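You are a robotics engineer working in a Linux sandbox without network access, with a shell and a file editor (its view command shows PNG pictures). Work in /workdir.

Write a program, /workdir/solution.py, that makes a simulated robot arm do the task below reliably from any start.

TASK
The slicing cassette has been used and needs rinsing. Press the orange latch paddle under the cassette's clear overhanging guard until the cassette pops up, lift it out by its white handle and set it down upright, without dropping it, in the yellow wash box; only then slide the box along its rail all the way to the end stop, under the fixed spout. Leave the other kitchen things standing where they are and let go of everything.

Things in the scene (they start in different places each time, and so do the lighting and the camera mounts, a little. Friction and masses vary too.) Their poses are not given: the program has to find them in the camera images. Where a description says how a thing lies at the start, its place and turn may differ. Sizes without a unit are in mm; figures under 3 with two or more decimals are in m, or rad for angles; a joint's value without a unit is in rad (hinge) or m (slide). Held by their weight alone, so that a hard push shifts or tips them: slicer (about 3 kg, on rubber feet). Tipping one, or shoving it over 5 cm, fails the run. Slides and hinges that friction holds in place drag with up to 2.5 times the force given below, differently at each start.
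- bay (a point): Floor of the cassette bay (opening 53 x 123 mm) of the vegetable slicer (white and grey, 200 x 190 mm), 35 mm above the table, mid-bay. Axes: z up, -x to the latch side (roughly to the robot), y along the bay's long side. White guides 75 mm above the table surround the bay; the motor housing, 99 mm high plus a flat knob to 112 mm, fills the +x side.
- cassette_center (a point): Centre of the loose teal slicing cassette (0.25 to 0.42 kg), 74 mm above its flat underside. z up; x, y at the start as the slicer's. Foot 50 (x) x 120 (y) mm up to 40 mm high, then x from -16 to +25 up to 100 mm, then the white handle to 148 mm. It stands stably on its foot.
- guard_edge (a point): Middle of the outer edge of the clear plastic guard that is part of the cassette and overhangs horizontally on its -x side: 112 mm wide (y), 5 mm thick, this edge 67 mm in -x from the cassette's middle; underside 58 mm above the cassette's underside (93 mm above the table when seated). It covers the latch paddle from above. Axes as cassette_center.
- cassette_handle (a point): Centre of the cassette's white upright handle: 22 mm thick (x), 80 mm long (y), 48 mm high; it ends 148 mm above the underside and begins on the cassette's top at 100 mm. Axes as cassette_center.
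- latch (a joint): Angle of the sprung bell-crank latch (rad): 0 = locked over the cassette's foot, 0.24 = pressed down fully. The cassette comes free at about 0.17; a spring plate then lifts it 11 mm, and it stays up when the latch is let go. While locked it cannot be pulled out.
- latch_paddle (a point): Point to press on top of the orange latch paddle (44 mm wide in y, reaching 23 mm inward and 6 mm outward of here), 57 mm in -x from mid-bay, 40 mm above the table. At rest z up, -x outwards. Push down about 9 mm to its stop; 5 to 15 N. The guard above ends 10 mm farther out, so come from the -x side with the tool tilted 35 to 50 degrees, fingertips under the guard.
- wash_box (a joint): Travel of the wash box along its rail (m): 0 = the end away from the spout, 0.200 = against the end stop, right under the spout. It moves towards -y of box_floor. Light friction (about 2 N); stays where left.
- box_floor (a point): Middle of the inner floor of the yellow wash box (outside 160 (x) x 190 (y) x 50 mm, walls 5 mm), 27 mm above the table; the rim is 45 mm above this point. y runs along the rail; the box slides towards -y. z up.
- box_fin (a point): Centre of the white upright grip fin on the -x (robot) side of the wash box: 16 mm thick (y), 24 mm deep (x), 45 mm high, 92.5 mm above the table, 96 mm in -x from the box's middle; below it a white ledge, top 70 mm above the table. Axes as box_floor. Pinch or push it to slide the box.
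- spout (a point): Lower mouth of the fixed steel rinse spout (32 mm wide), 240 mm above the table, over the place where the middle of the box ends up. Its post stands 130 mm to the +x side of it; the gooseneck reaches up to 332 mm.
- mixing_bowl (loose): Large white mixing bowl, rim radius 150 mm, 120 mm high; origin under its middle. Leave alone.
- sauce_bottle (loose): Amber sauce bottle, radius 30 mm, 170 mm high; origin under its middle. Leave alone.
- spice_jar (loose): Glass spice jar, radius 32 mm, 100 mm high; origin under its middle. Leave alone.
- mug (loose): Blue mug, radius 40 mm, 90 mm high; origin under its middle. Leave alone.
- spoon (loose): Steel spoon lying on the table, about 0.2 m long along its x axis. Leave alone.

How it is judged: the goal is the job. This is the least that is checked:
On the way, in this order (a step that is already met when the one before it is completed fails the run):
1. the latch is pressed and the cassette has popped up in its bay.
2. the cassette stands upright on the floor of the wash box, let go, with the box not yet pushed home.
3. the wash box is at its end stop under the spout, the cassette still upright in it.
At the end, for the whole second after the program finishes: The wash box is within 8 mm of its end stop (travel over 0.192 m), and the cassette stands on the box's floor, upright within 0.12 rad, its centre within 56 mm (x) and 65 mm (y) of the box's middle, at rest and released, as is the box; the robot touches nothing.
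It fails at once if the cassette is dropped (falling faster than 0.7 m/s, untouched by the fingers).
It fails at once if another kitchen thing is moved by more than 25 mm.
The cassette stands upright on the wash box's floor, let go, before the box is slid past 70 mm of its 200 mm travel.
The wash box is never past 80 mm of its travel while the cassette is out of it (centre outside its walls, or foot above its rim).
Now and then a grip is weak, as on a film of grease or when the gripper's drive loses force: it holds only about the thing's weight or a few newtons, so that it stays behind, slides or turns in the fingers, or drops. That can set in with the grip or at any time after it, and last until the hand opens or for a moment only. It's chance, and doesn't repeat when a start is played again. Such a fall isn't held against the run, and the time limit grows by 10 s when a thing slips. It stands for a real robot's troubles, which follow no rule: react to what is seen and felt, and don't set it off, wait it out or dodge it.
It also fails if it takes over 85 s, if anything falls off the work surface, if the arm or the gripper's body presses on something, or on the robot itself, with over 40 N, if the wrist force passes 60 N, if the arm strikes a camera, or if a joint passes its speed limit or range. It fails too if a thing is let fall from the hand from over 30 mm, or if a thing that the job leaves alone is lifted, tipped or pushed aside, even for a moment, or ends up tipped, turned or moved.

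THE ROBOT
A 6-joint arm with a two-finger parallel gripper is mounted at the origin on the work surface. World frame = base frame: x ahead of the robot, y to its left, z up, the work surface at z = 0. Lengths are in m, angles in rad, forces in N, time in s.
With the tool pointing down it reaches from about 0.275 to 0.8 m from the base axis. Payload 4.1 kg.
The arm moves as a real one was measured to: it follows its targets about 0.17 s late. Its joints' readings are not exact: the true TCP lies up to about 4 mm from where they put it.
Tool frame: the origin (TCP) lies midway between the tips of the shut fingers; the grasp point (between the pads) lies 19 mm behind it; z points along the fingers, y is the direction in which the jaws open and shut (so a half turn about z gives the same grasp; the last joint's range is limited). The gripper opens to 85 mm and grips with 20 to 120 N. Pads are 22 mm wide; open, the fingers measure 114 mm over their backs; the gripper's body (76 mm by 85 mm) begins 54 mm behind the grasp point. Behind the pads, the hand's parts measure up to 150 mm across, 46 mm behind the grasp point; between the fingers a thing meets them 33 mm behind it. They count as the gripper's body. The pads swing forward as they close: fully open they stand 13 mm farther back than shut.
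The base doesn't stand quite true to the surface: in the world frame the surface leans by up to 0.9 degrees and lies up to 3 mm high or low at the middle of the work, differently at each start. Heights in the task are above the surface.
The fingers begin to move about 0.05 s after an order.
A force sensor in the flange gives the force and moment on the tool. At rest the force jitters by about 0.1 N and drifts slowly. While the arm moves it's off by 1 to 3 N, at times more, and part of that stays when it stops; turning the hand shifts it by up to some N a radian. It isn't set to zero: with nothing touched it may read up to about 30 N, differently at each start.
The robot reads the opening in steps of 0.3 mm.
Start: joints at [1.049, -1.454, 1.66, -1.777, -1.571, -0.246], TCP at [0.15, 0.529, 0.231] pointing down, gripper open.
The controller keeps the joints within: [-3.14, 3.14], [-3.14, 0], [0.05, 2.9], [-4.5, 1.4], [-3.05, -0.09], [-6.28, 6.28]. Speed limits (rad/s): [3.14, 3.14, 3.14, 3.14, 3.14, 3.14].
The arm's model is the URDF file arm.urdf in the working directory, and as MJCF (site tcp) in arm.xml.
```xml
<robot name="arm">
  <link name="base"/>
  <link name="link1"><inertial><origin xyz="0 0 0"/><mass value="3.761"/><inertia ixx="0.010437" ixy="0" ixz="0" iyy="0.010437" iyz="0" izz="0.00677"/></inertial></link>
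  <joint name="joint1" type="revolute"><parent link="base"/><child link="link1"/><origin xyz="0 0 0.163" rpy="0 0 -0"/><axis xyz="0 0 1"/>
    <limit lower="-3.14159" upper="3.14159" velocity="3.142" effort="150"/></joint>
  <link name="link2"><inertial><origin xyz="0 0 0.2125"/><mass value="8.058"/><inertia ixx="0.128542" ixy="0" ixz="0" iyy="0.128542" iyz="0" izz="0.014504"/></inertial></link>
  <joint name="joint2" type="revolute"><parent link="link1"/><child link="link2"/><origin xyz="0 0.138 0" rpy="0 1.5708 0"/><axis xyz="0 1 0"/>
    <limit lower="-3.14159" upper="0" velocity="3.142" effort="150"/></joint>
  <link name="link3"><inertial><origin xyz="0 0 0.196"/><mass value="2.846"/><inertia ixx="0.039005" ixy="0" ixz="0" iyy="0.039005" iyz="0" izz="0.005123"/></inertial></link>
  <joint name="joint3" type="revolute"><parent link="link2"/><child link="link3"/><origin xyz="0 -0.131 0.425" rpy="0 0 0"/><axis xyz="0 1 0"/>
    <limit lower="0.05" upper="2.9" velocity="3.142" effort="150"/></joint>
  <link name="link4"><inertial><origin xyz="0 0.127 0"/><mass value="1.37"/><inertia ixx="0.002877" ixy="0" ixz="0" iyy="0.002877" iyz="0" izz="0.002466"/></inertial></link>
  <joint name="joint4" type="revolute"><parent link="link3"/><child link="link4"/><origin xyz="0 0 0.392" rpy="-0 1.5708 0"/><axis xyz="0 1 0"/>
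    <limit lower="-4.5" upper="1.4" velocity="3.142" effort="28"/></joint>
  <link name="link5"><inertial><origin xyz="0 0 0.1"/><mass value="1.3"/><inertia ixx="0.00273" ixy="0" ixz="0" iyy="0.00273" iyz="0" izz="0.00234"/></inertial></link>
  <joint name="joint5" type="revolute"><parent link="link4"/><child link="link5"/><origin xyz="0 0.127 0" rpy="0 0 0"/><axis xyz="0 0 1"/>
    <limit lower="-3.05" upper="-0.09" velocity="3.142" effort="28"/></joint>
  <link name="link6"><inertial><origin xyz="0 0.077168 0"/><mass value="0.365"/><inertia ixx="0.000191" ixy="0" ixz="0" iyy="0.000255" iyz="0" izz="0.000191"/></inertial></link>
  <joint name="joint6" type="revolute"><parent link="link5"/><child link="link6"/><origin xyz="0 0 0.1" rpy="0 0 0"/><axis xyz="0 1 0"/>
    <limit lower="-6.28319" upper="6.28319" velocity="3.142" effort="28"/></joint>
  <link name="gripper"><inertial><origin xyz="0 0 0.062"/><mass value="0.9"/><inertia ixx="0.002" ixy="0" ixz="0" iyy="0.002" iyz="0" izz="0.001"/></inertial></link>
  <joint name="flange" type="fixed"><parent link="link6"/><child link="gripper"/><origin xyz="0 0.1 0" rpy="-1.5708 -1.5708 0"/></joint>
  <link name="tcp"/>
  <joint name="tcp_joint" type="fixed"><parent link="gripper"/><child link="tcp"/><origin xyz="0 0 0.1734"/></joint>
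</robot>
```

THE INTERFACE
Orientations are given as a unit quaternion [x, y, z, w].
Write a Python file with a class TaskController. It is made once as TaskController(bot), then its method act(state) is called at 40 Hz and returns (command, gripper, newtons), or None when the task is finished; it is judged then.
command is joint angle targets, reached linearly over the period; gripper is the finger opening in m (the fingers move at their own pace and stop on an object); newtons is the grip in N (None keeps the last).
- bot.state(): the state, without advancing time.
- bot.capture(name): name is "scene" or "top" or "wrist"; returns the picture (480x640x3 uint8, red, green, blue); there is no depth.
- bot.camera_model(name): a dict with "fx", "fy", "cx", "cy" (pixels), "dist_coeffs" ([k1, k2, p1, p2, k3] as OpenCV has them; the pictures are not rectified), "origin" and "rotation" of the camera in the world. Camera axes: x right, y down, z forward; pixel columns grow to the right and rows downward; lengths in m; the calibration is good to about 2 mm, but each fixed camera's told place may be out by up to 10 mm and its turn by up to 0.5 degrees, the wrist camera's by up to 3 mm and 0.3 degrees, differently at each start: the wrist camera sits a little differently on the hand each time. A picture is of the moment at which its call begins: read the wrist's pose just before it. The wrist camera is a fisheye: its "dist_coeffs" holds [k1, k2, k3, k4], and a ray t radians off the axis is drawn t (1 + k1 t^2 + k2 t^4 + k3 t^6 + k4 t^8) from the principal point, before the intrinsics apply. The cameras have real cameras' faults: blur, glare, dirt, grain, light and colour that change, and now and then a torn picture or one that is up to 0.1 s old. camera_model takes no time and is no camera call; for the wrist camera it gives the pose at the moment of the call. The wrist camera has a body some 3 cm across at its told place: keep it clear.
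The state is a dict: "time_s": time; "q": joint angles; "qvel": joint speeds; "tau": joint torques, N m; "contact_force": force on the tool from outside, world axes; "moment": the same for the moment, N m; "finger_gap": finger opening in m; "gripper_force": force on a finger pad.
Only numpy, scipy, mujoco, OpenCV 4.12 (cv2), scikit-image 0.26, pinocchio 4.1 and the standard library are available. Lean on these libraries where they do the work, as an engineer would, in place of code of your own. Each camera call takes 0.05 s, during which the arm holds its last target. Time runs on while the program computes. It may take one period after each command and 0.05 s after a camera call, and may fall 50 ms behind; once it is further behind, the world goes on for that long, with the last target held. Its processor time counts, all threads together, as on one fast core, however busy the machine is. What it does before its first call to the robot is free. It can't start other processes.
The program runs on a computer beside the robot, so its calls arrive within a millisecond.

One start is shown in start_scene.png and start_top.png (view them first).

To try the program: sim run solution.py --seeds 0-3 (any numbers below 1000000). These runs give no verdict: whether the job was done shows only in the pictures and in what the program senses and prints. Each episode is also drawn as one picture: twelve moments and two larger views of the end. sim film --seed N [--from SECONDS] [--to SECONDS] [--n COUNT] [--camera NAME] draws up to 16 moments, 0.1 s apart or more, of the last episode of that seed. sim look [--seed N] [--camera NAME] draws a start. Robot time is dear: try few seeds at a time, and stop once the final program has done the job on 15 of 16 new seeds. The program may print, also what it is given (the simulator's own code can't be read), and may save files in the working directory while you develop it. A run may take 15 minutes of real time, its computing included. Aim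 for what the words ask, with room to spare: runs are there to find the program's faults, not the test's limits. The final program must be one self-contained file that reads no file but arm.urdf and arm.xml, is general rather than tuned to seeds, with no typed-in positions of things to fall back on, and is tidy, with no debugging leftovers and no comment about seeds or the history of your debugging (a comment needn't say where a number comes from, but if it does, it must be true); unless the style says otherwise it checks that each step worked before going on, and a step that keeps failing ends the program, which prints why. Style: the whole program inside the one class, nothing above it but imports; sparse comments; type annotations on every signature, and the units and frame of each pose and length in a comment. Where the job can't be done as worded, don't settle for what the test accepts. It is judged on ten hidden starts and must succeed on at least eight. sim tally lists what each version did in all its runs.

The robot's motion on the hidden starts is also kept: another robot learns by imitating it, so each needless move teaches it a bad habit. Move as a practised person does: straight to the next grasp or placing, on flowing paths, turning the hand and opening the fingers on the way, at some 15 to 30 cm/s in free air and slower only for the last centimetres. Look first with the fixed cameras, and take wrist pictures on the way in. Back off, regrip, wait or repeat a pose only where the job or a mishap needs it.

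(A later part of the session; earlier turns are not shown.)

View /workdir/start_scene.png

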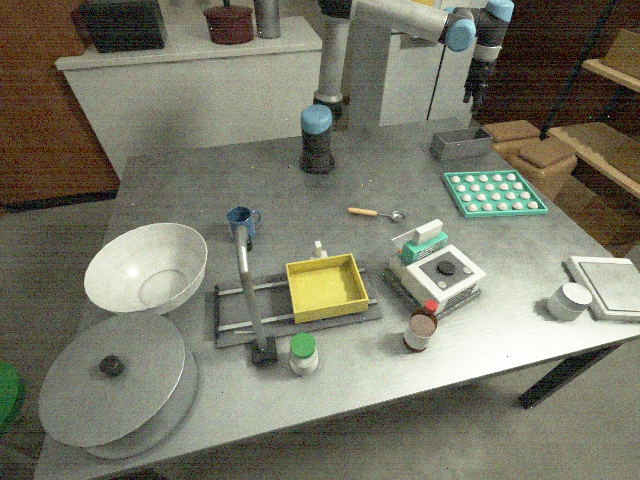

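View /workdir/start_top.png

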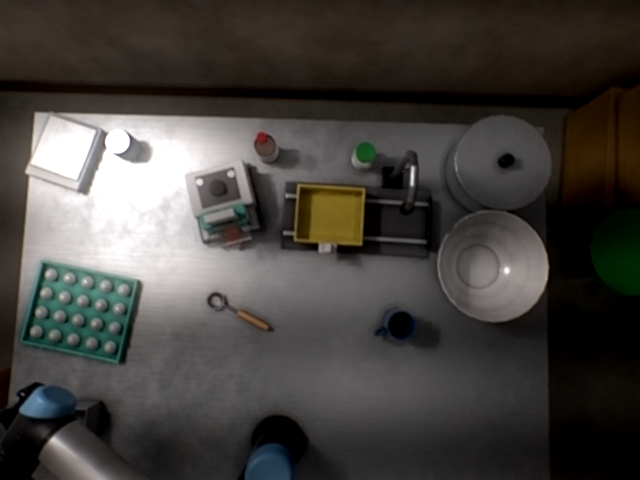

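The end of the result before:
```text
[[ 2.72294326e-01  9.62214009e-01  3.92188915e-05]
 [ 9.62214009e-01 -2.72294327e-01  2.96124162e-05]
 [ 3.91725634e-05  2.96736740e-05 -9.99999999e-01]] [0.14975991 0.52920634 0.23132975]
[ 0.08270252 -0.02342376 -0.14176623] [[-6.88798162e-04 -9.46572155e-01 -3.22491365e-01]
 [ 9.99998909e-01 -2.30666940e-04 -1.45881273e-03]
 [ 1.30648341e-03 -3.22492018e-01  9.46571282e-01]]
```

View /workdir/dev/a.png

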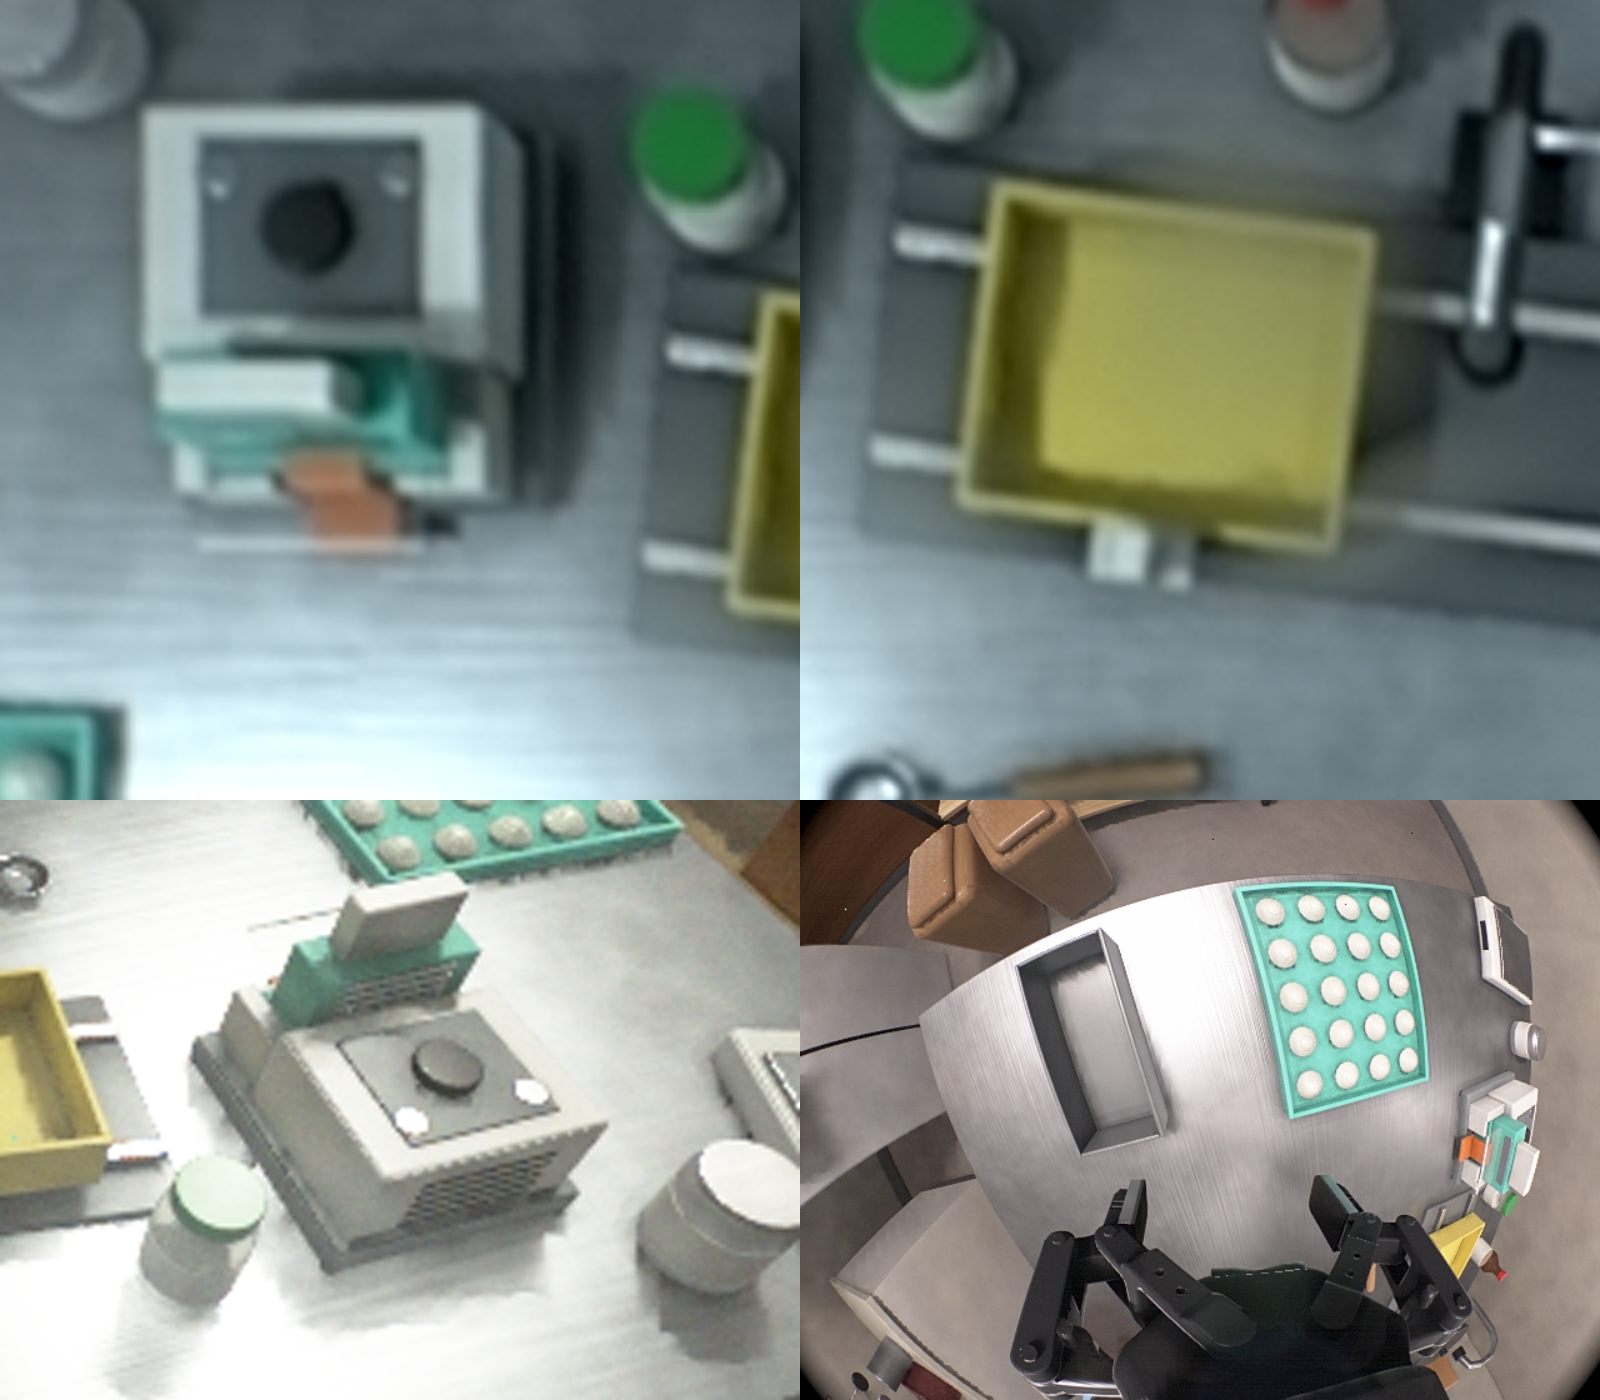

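```bash
cd /workdir; cat > dev/survey.py <<'E'
import numpy as np, pickle, mujoco
from scipy.spatial.transform import Rotation as R, Slerp
def ori(yaw,tilt): return R.from_euler('ZYX',[yaw,-tilt,180],degrees=True)
class TaskController:
    def __init__(s, bot):
        s.M=mujoco.MjModel.from_xml_path('arm.xml');s.D=mujoco.MjData(s.M)
        s.bot=bot;s.q=bot.state()['q'].copy();s.g=s.run();s.log=[];s.pics=[]
    def fk(s,q):
        s.D.qpos[:]=q;mujoco.mj_kinematics(s.M,s.D);mujoco.mj_comPos(s.M,s.D)
        return s.D.site_xpos[0].copy(),R.from_matrix(s.D.site_xmat[0].reshape(3,3))
    def ik(s,p,r):
        q=s.q.copy();J=np.zeros((6,6))
        for i in range(4):
            a,b=s.fk(q);mujoco.mj_jacSite(s.M,s.D,J[:3],J[3:],0)
            q+=np.linalg.solve(J,np.r_[p-a,(r*b.inv()).as_rotvec()])
        return q
    def snap(s,tag):
        c=s.bot.camera_model('wrist');st=s.bot.state();s.pics.append((tag,s.bot.capture('wrist'),c,st))
    def move(s,p,r,T,snaps=0):
        p0,r0=s.fk(s.q);n=int(T*40);sl=Slerp([0,1],R.concatenate([r0,r]))
        for i in range(1,n+17):
            u=min(i/n,1);u=u*u*(3-2*u);s.q=s.ik(p0+(np.array(p)-p0)*u,sl(u))
            if snaps and i%snaps==0: s.snap('m')
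            yield
        s.snap('s')
    def run(s):
        yield from s.move([.52,.335,.12],ori(0,47),2.5,16)
        yield from s.move([.565,.335,.07],ori(0,47),.7)
        yield from s.move([.53,.335,.05],ori(0,65),.8)
        yield from s.move([.54,.42,.09],ori(-40,50),1.3)
        yield from s.move([.54,.24,.10],ori(40,45),1.8)
        yield from s.move([.60,.335,.23],ori(0,10),1.5)
        yield from s.move([.65,.335,.22],ori(90,0),1.5)
        yield from s.move([.65,.335,.22],ori(-90,0),2.2)
        yield from s.move([.61,.12,.24],ori(-97,0),1.2)
        yield from s.move([.61,.016,.16],ori(-97,0),1)
        yield from s.move([.51,.06,.15],ori(-97,0),1)
        yield from s.move([.45,.06,.12],ori(-7,40),1.5)
        pickle.dump((s.log,s.pics),open('data/survey.pkl','wb'))
    def act(s,state):
        if next(s.g,1): return None
        s.log.append((state,s.q.copy()))
        return s.q,0.0,40
E
time sim run dev/survey.py --seeds 0; python3 - <<'E'
import sys;sys.path.insert(0,'dev')
from u import *
log,pics=pickle.load(open('data/survey.pkl','rb'))
ims=[p[1] for p in pics if p[0]=='s']+[p[1] for p in pics if p[0]=='m'][2:5]
cv2.imwrite('dev/a.png',np.vstack([np.hstack(ims[i:i+3]) for i in range(0,15,3)])[...,::-1])
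for st,q in log[40:70]: print('%.3f %.4f %.4f %.3f'%(st['time_s'],q[0],st['q'][0],st['qvel'][0]),st['contact_force'].round(1),st['finger_gap'])
print([round(l[0]['finger_gap'],4) for l in log[:40]])
E
python3 -c "import matplotlib"
```

View /workdir/dev/a.png

```text
seed 0: ran (24.05 s)
  peaks (forces smoothed over 0.04 s; joint_speed as a share of its limit): {'wrist_N': 1.0, 'joint_speed': 0.67}
seed 0 drawn, picture: /workdir/pics/film_27_0.png
1 run
1.100 0.8266 0.8859 -0.296 [ 4.7  4.1 -6.1] 0.0
1.125 0.8180 0.8784 -0.307 [ 4.7  4.3 -5.6] 0.0
1.150 0.8093 0.8707 -0.314 [ 5.3  3.8 -5.7] 0.0
1.175 0.8007 0.8627 -0.320 [ 5.2  3.1 -5.6] 0.0
1.200 0.7921 0.8546 -0.327 [ 5.9  4.3 -5.9] 0.0
1.225 0.7834 0.8464 -0.331 [ 5.5  3.3 -5.4] 0.0
1.250 0.7748 0.8381 -0.334 [ 5.2  3.2 -5.1] 0.0
1.275 0.7663 0.8297 -0.337 [ 5.1  3.2 -5. ] 0.0
1.350 0.7578 0.8052 -0.289 [ 6.6  2.6 -6.5] 0.0
1.375 0.7493 0.7985 -0.253 [ 6.3  3.1 -6.3] 0.0
1.400 0.7409 0.7922 -0.246 [ 5.9  3.8 -5.2] 0.0
1.425 0.7326 0.7860 -0.254 [ 6.   2.8 -5.3] 0.0
1.450 0.7243 0.7795 -0.265 [ 5.7  2.1 -4.5] 0.0
1.475 0.7161 0.7727 -0.278 [ 5.7  2.9 -4.3] 0.0
1.500 0.7081 0.7656 -0.288 [ 6.1  3.5 -4.3] 0.0
1.525 0.7001 0.7583 -0.299 [ 5.6  2.8 -3.8] 0.0
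1.550 0.6923 0.7508 -0.305 [ 6.2  2.8 -4.1] 0.0
1.575 0.6845 0.7431 -0.311 [ 6.1  2.4 -4. ] 0.0
1.600 0.6769 0.7353 -0.313 [ 6.6  2.8 -4. ] 0.0
1.625 0.6695 0.7274 -0.314 [ 6.7  2.6 -3.2] 0.0
1.650 0.6621 0.7195 -0.313 [ 7.   2.5 -3.5] 0.0
1.675 0.6550 0.7117 -0.313 [ 6.5  1.1 -3.7] 0.0
1.700 0.6479 0.7039 -0.310 [ 6.8  1.3 -3.7] 0.0
1.725 0.6411 0.6962 -0.307 [ 7.2  1.9 -3.9] 0.0
1.800 0.6344 0.6743 -0.254 [ 7.8  0.4 -4.2] 0.0
1.825 0.6278 0.6684 -0.220 [ 7.7  0.5 -3.5] 0.0
1.850 0.6214 0.6630 -0.210 [ 7.7  0.5 -3.6] 0.0
1.875 0.6152 0.6578 -0.211 [ 7.1  0.6 -3. ] 0.0
1.900 0.6092 0.6524 -0.218 [ 7.3  0.3 -2.8] 0.0
1.925 0.6034 0.6469 -0.224 [ 7.9  0.7 -2.9] 0.0
[0.0854, 0.0854, 0.0854, 0.0829, 0.0799, 0.0767, 0.0732, 0.0696, 0.0664, 0.0626, 0.0591, 0.0553, 0.0515, 0.0477, 0.0439, 0.0401, 0.0282, 0.0241, 0.0203, 0.0163, 0.0122, 0.0084, 0.0046, 0.0011, 0.0003, 0.0, 0.0, 0.0, 0.0, 0.0, 0.0, 0.0, 0.0, 0.0, 0.0, 0.0, 0.0, 0.0, 0.0, 0.0]

real	0m19.882s
user	0m0.028s
sys	0m0.000s
Traceback (most recent call last):
  File "<string>", line 1, in <module>
    import matplotlib
ModuleNotFoundError: No module named 'matplotlib'
```

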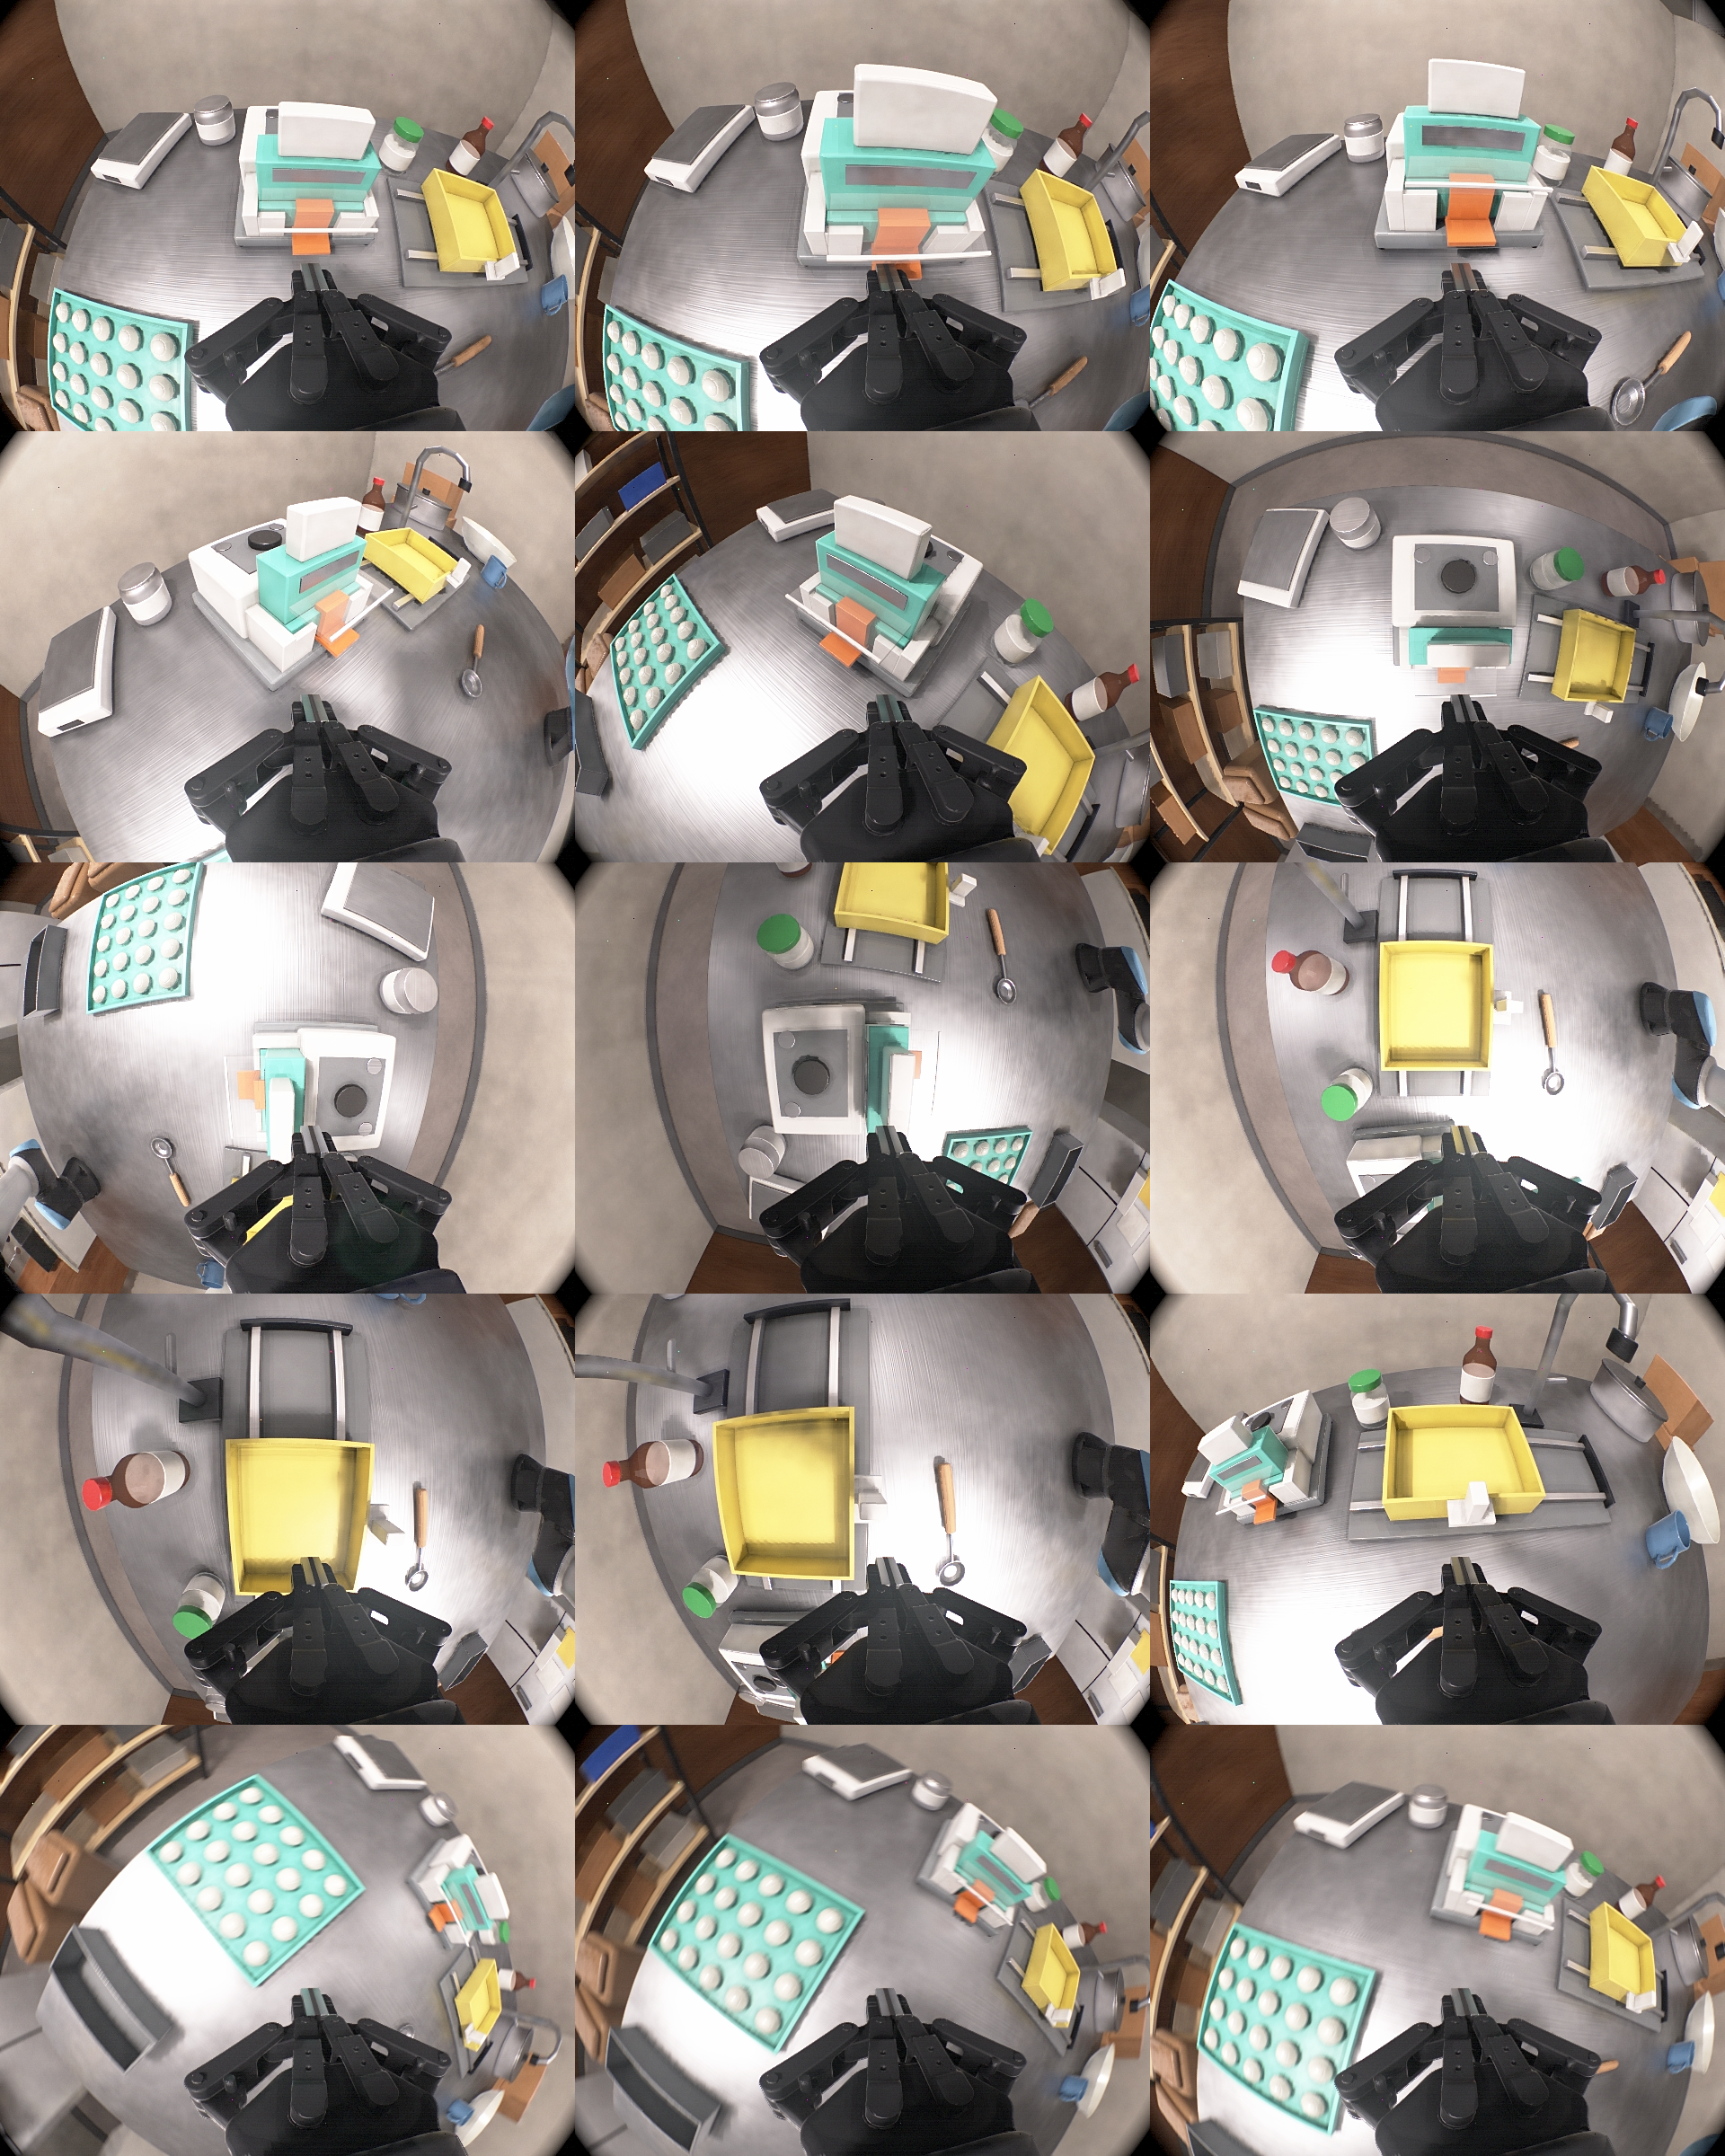

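```bash
cd /workdir; cat > dev/ov.py <<'E'
import sys;sys.path.insert(0,'dev')
from u import *
import itertools
from scipy.optimize import minimize
from scipy.ndimage import map_coordinates
log,pics=pickle.load(open('data/survey.pkl','rb'));S=[p for p in pics if p[0]=='s']
def edges(b,n=12):
    lo=np.array(b[0::2]);hi=np.array(b[1::2])
    for a in range(3):
        for s in itertools.product((0,1),repeat=3):
            if s[a]==0:
                p=np.where(s,hi,lo).astype(float);q=p.copy();q[a]=hi[a];yield np.linspace(p,q,n)/1e3
def W(x,P): return R.from_rotvec(x[3:]).apply(P)+x[:3]
L=[((-16,-60,135),(-16,60,135)),((-16,60,100),(-16,60,135)),((-16,-60,100),(-16,-60,135)),((-11,-40,135),(-11,40,135)),((-11,40,135),(-11,40,183)),((-11,-40,135),(-11,-40,183)),((-16,60,135),(25,60,135)),((-16,-60,135),(25,-60,135)),((11,-40,183),(11,40,183)),((-63,22,40),(-40,22,40)),((-63,-22,40),(-40,-22,40)),((-67,-56,93),(-67,56,93))]
P=np.vstack([np.linspace(a,b,15) for a,b in L])/1e3
x=np.array([.65,.335,0,0,0,0])
for sg in (4,2,1):
    G=[]
    for p in S[:5]:
        f=cv2.GaussianBlur(p[1].astype('f4'),(0,0),sg);G.append(np.sqrt(np.sqrt((cv2.Sobel(f,-1,1,0)**2+cv2.Sobel(f,-1,0,1)**2).sum(2))))
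    sc=np.array([1,1,1,10,10,10])*1e-3
    r=minimize(lambda d:-sum(map_coordinates(g,proj(p[2],W(x+d*sc,P)).T[::-1],order=1).mean() for g,p in zip(G,S)),np.zeros(6),method='Nelder-Mead',options=dict(initial_simplex=np.vstack([np.zeros(6),np.eye(6)*sg])));x=x+r.x*sc;print(x)
B=[(-16,25,-60,60,75,135),(-11,11,-40,40,135,183),(-67,-16,-56,56,93,98),(-63,-34,-22,22,35,40),(27,150,-85,85,20,99),(-40,160,-95,95,4,20),(-34,-18,-22,22,76,82)]
out=[]
for i in (1,2,3,4,5,7):
    p=S[i];c=proj(p[2],W(x,[[.02,0,.09]]))[0].astype(int)-115;c=np.maximum(c,0)
    im=cv2.resize(p[1][c[1]:c[1]+230,c[0]:c[0]+230],None,fx=3,fy=3,interpolation=cv2.INTER_CUBIC)
    for b in B:
        for e in edges(b): cv2.polylines(im,[((proj(p[2],W(x,e))-c+.5)*3).astype('i4')],0,(255,0,255),1)
    out.append(im);print(i,c)
cv2.imwrite('dev/a.png',np.vstack([np.hstack(out[:3]),np.hstack(out[3:])])[...,::-1]);np.save('data/x0.npy',x)
E
python3 dev/ov.py
```

View /workdir/dev/a.png

```text
[ 0.62736262  0.31971857  0.00276381  0.00964103  0.02868597 -0.00414412]
[ 0.63071378  0.31910366  0.00225506  0.00506481  0.00742766 -0.00716079]
[ 6.33484159e-01  3.19168550e-01  2.01201211e-03  5.57338651e-03
 -1.38228056e-02  4.67070280e-04]
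1 [244  67]
2 [235  50]
3 [221  42]
4 [229  49]
5 [226 104]
7 [212 116]
```

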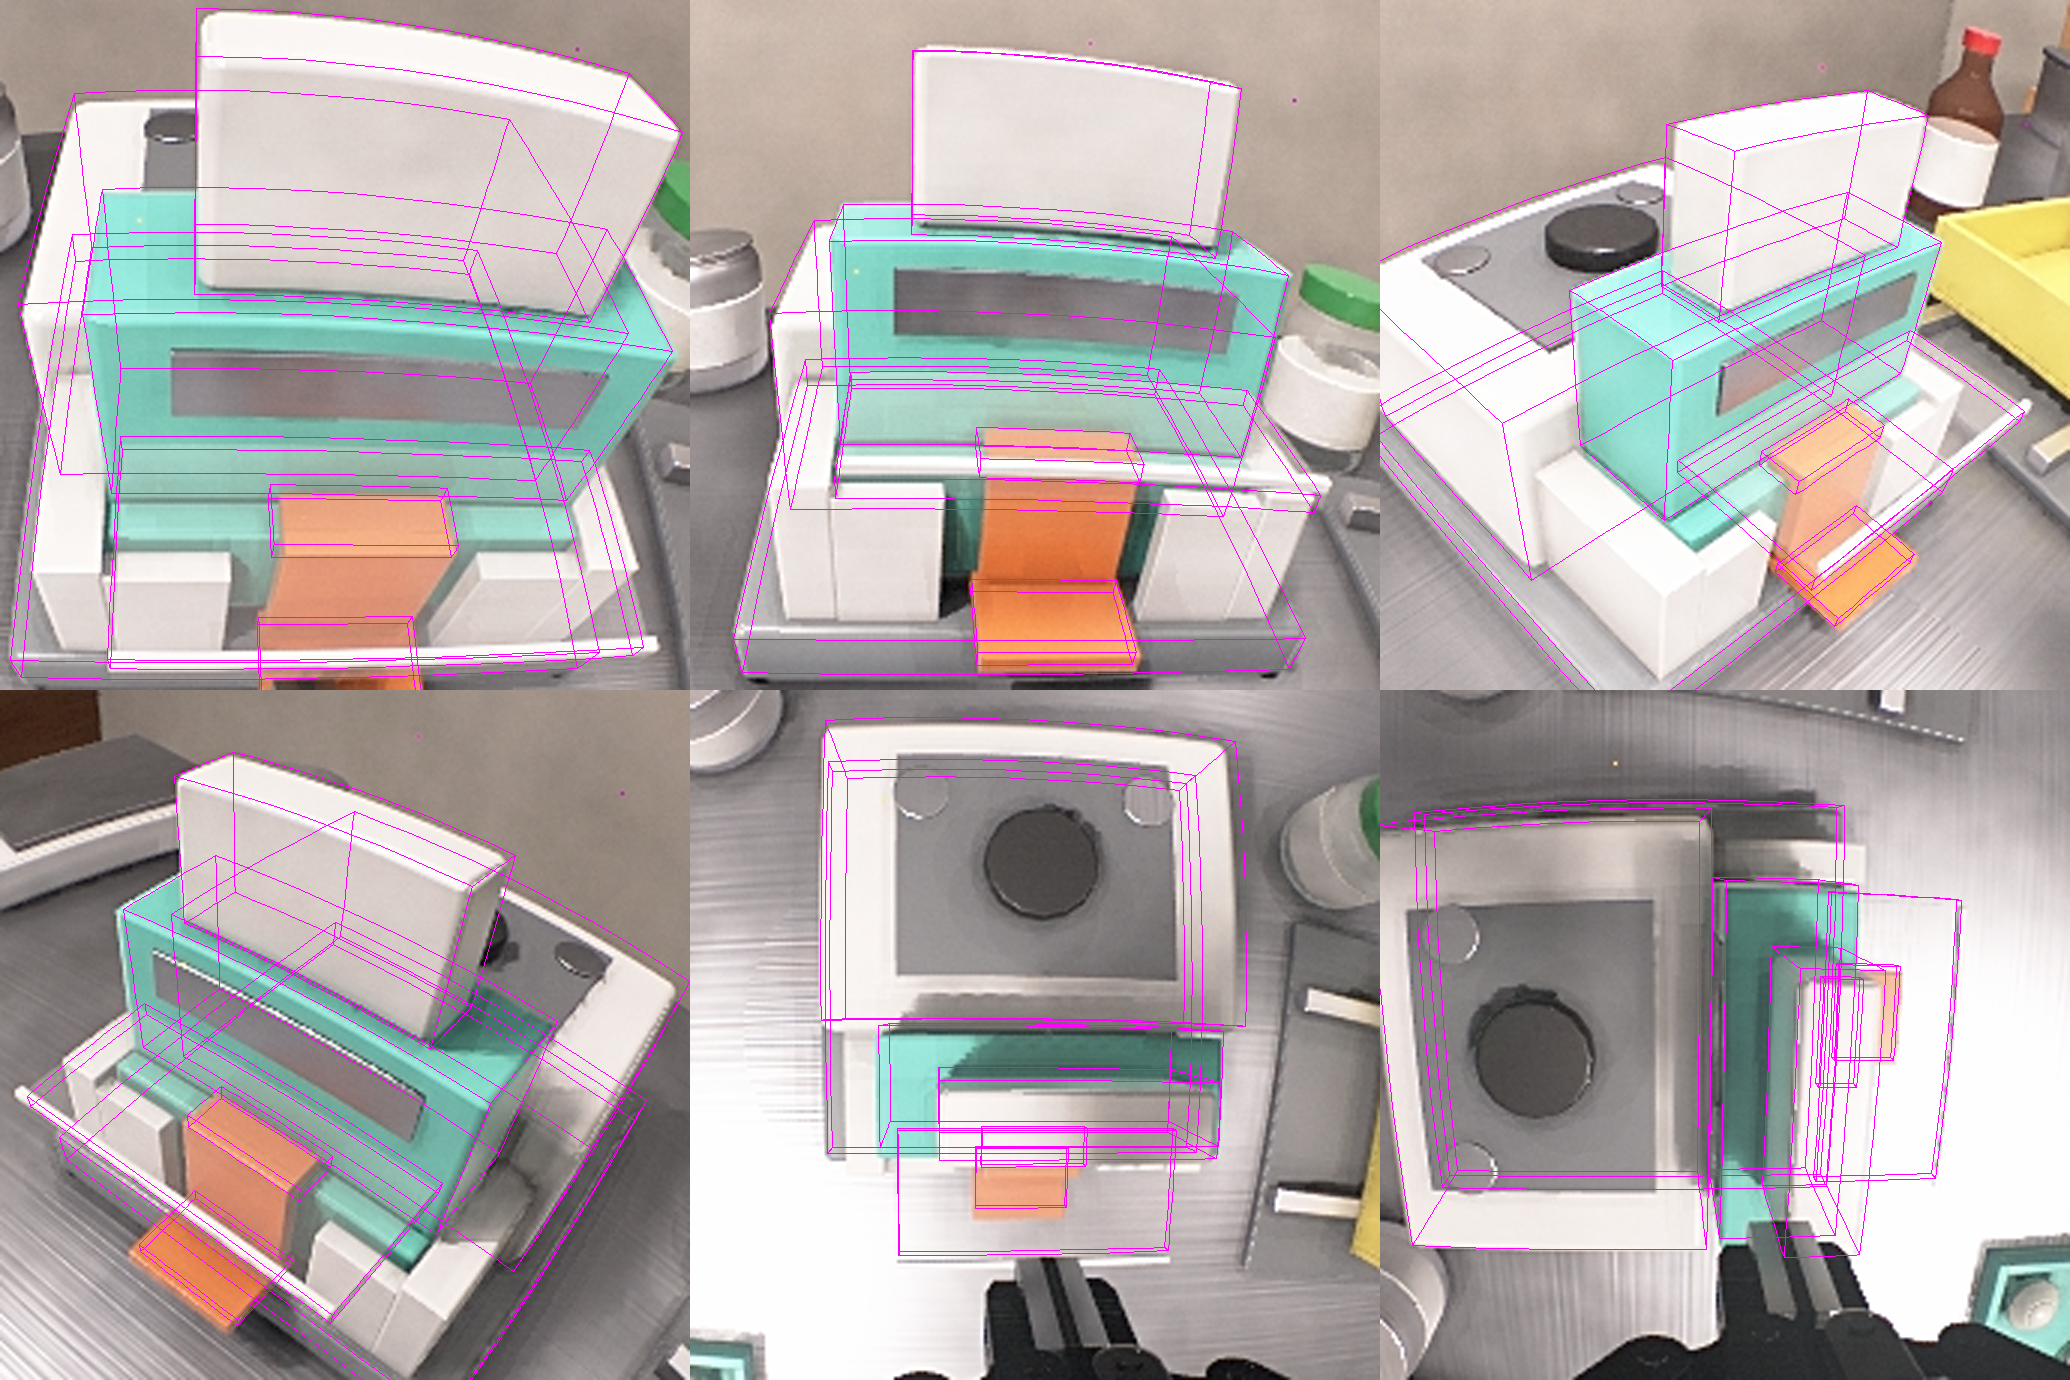

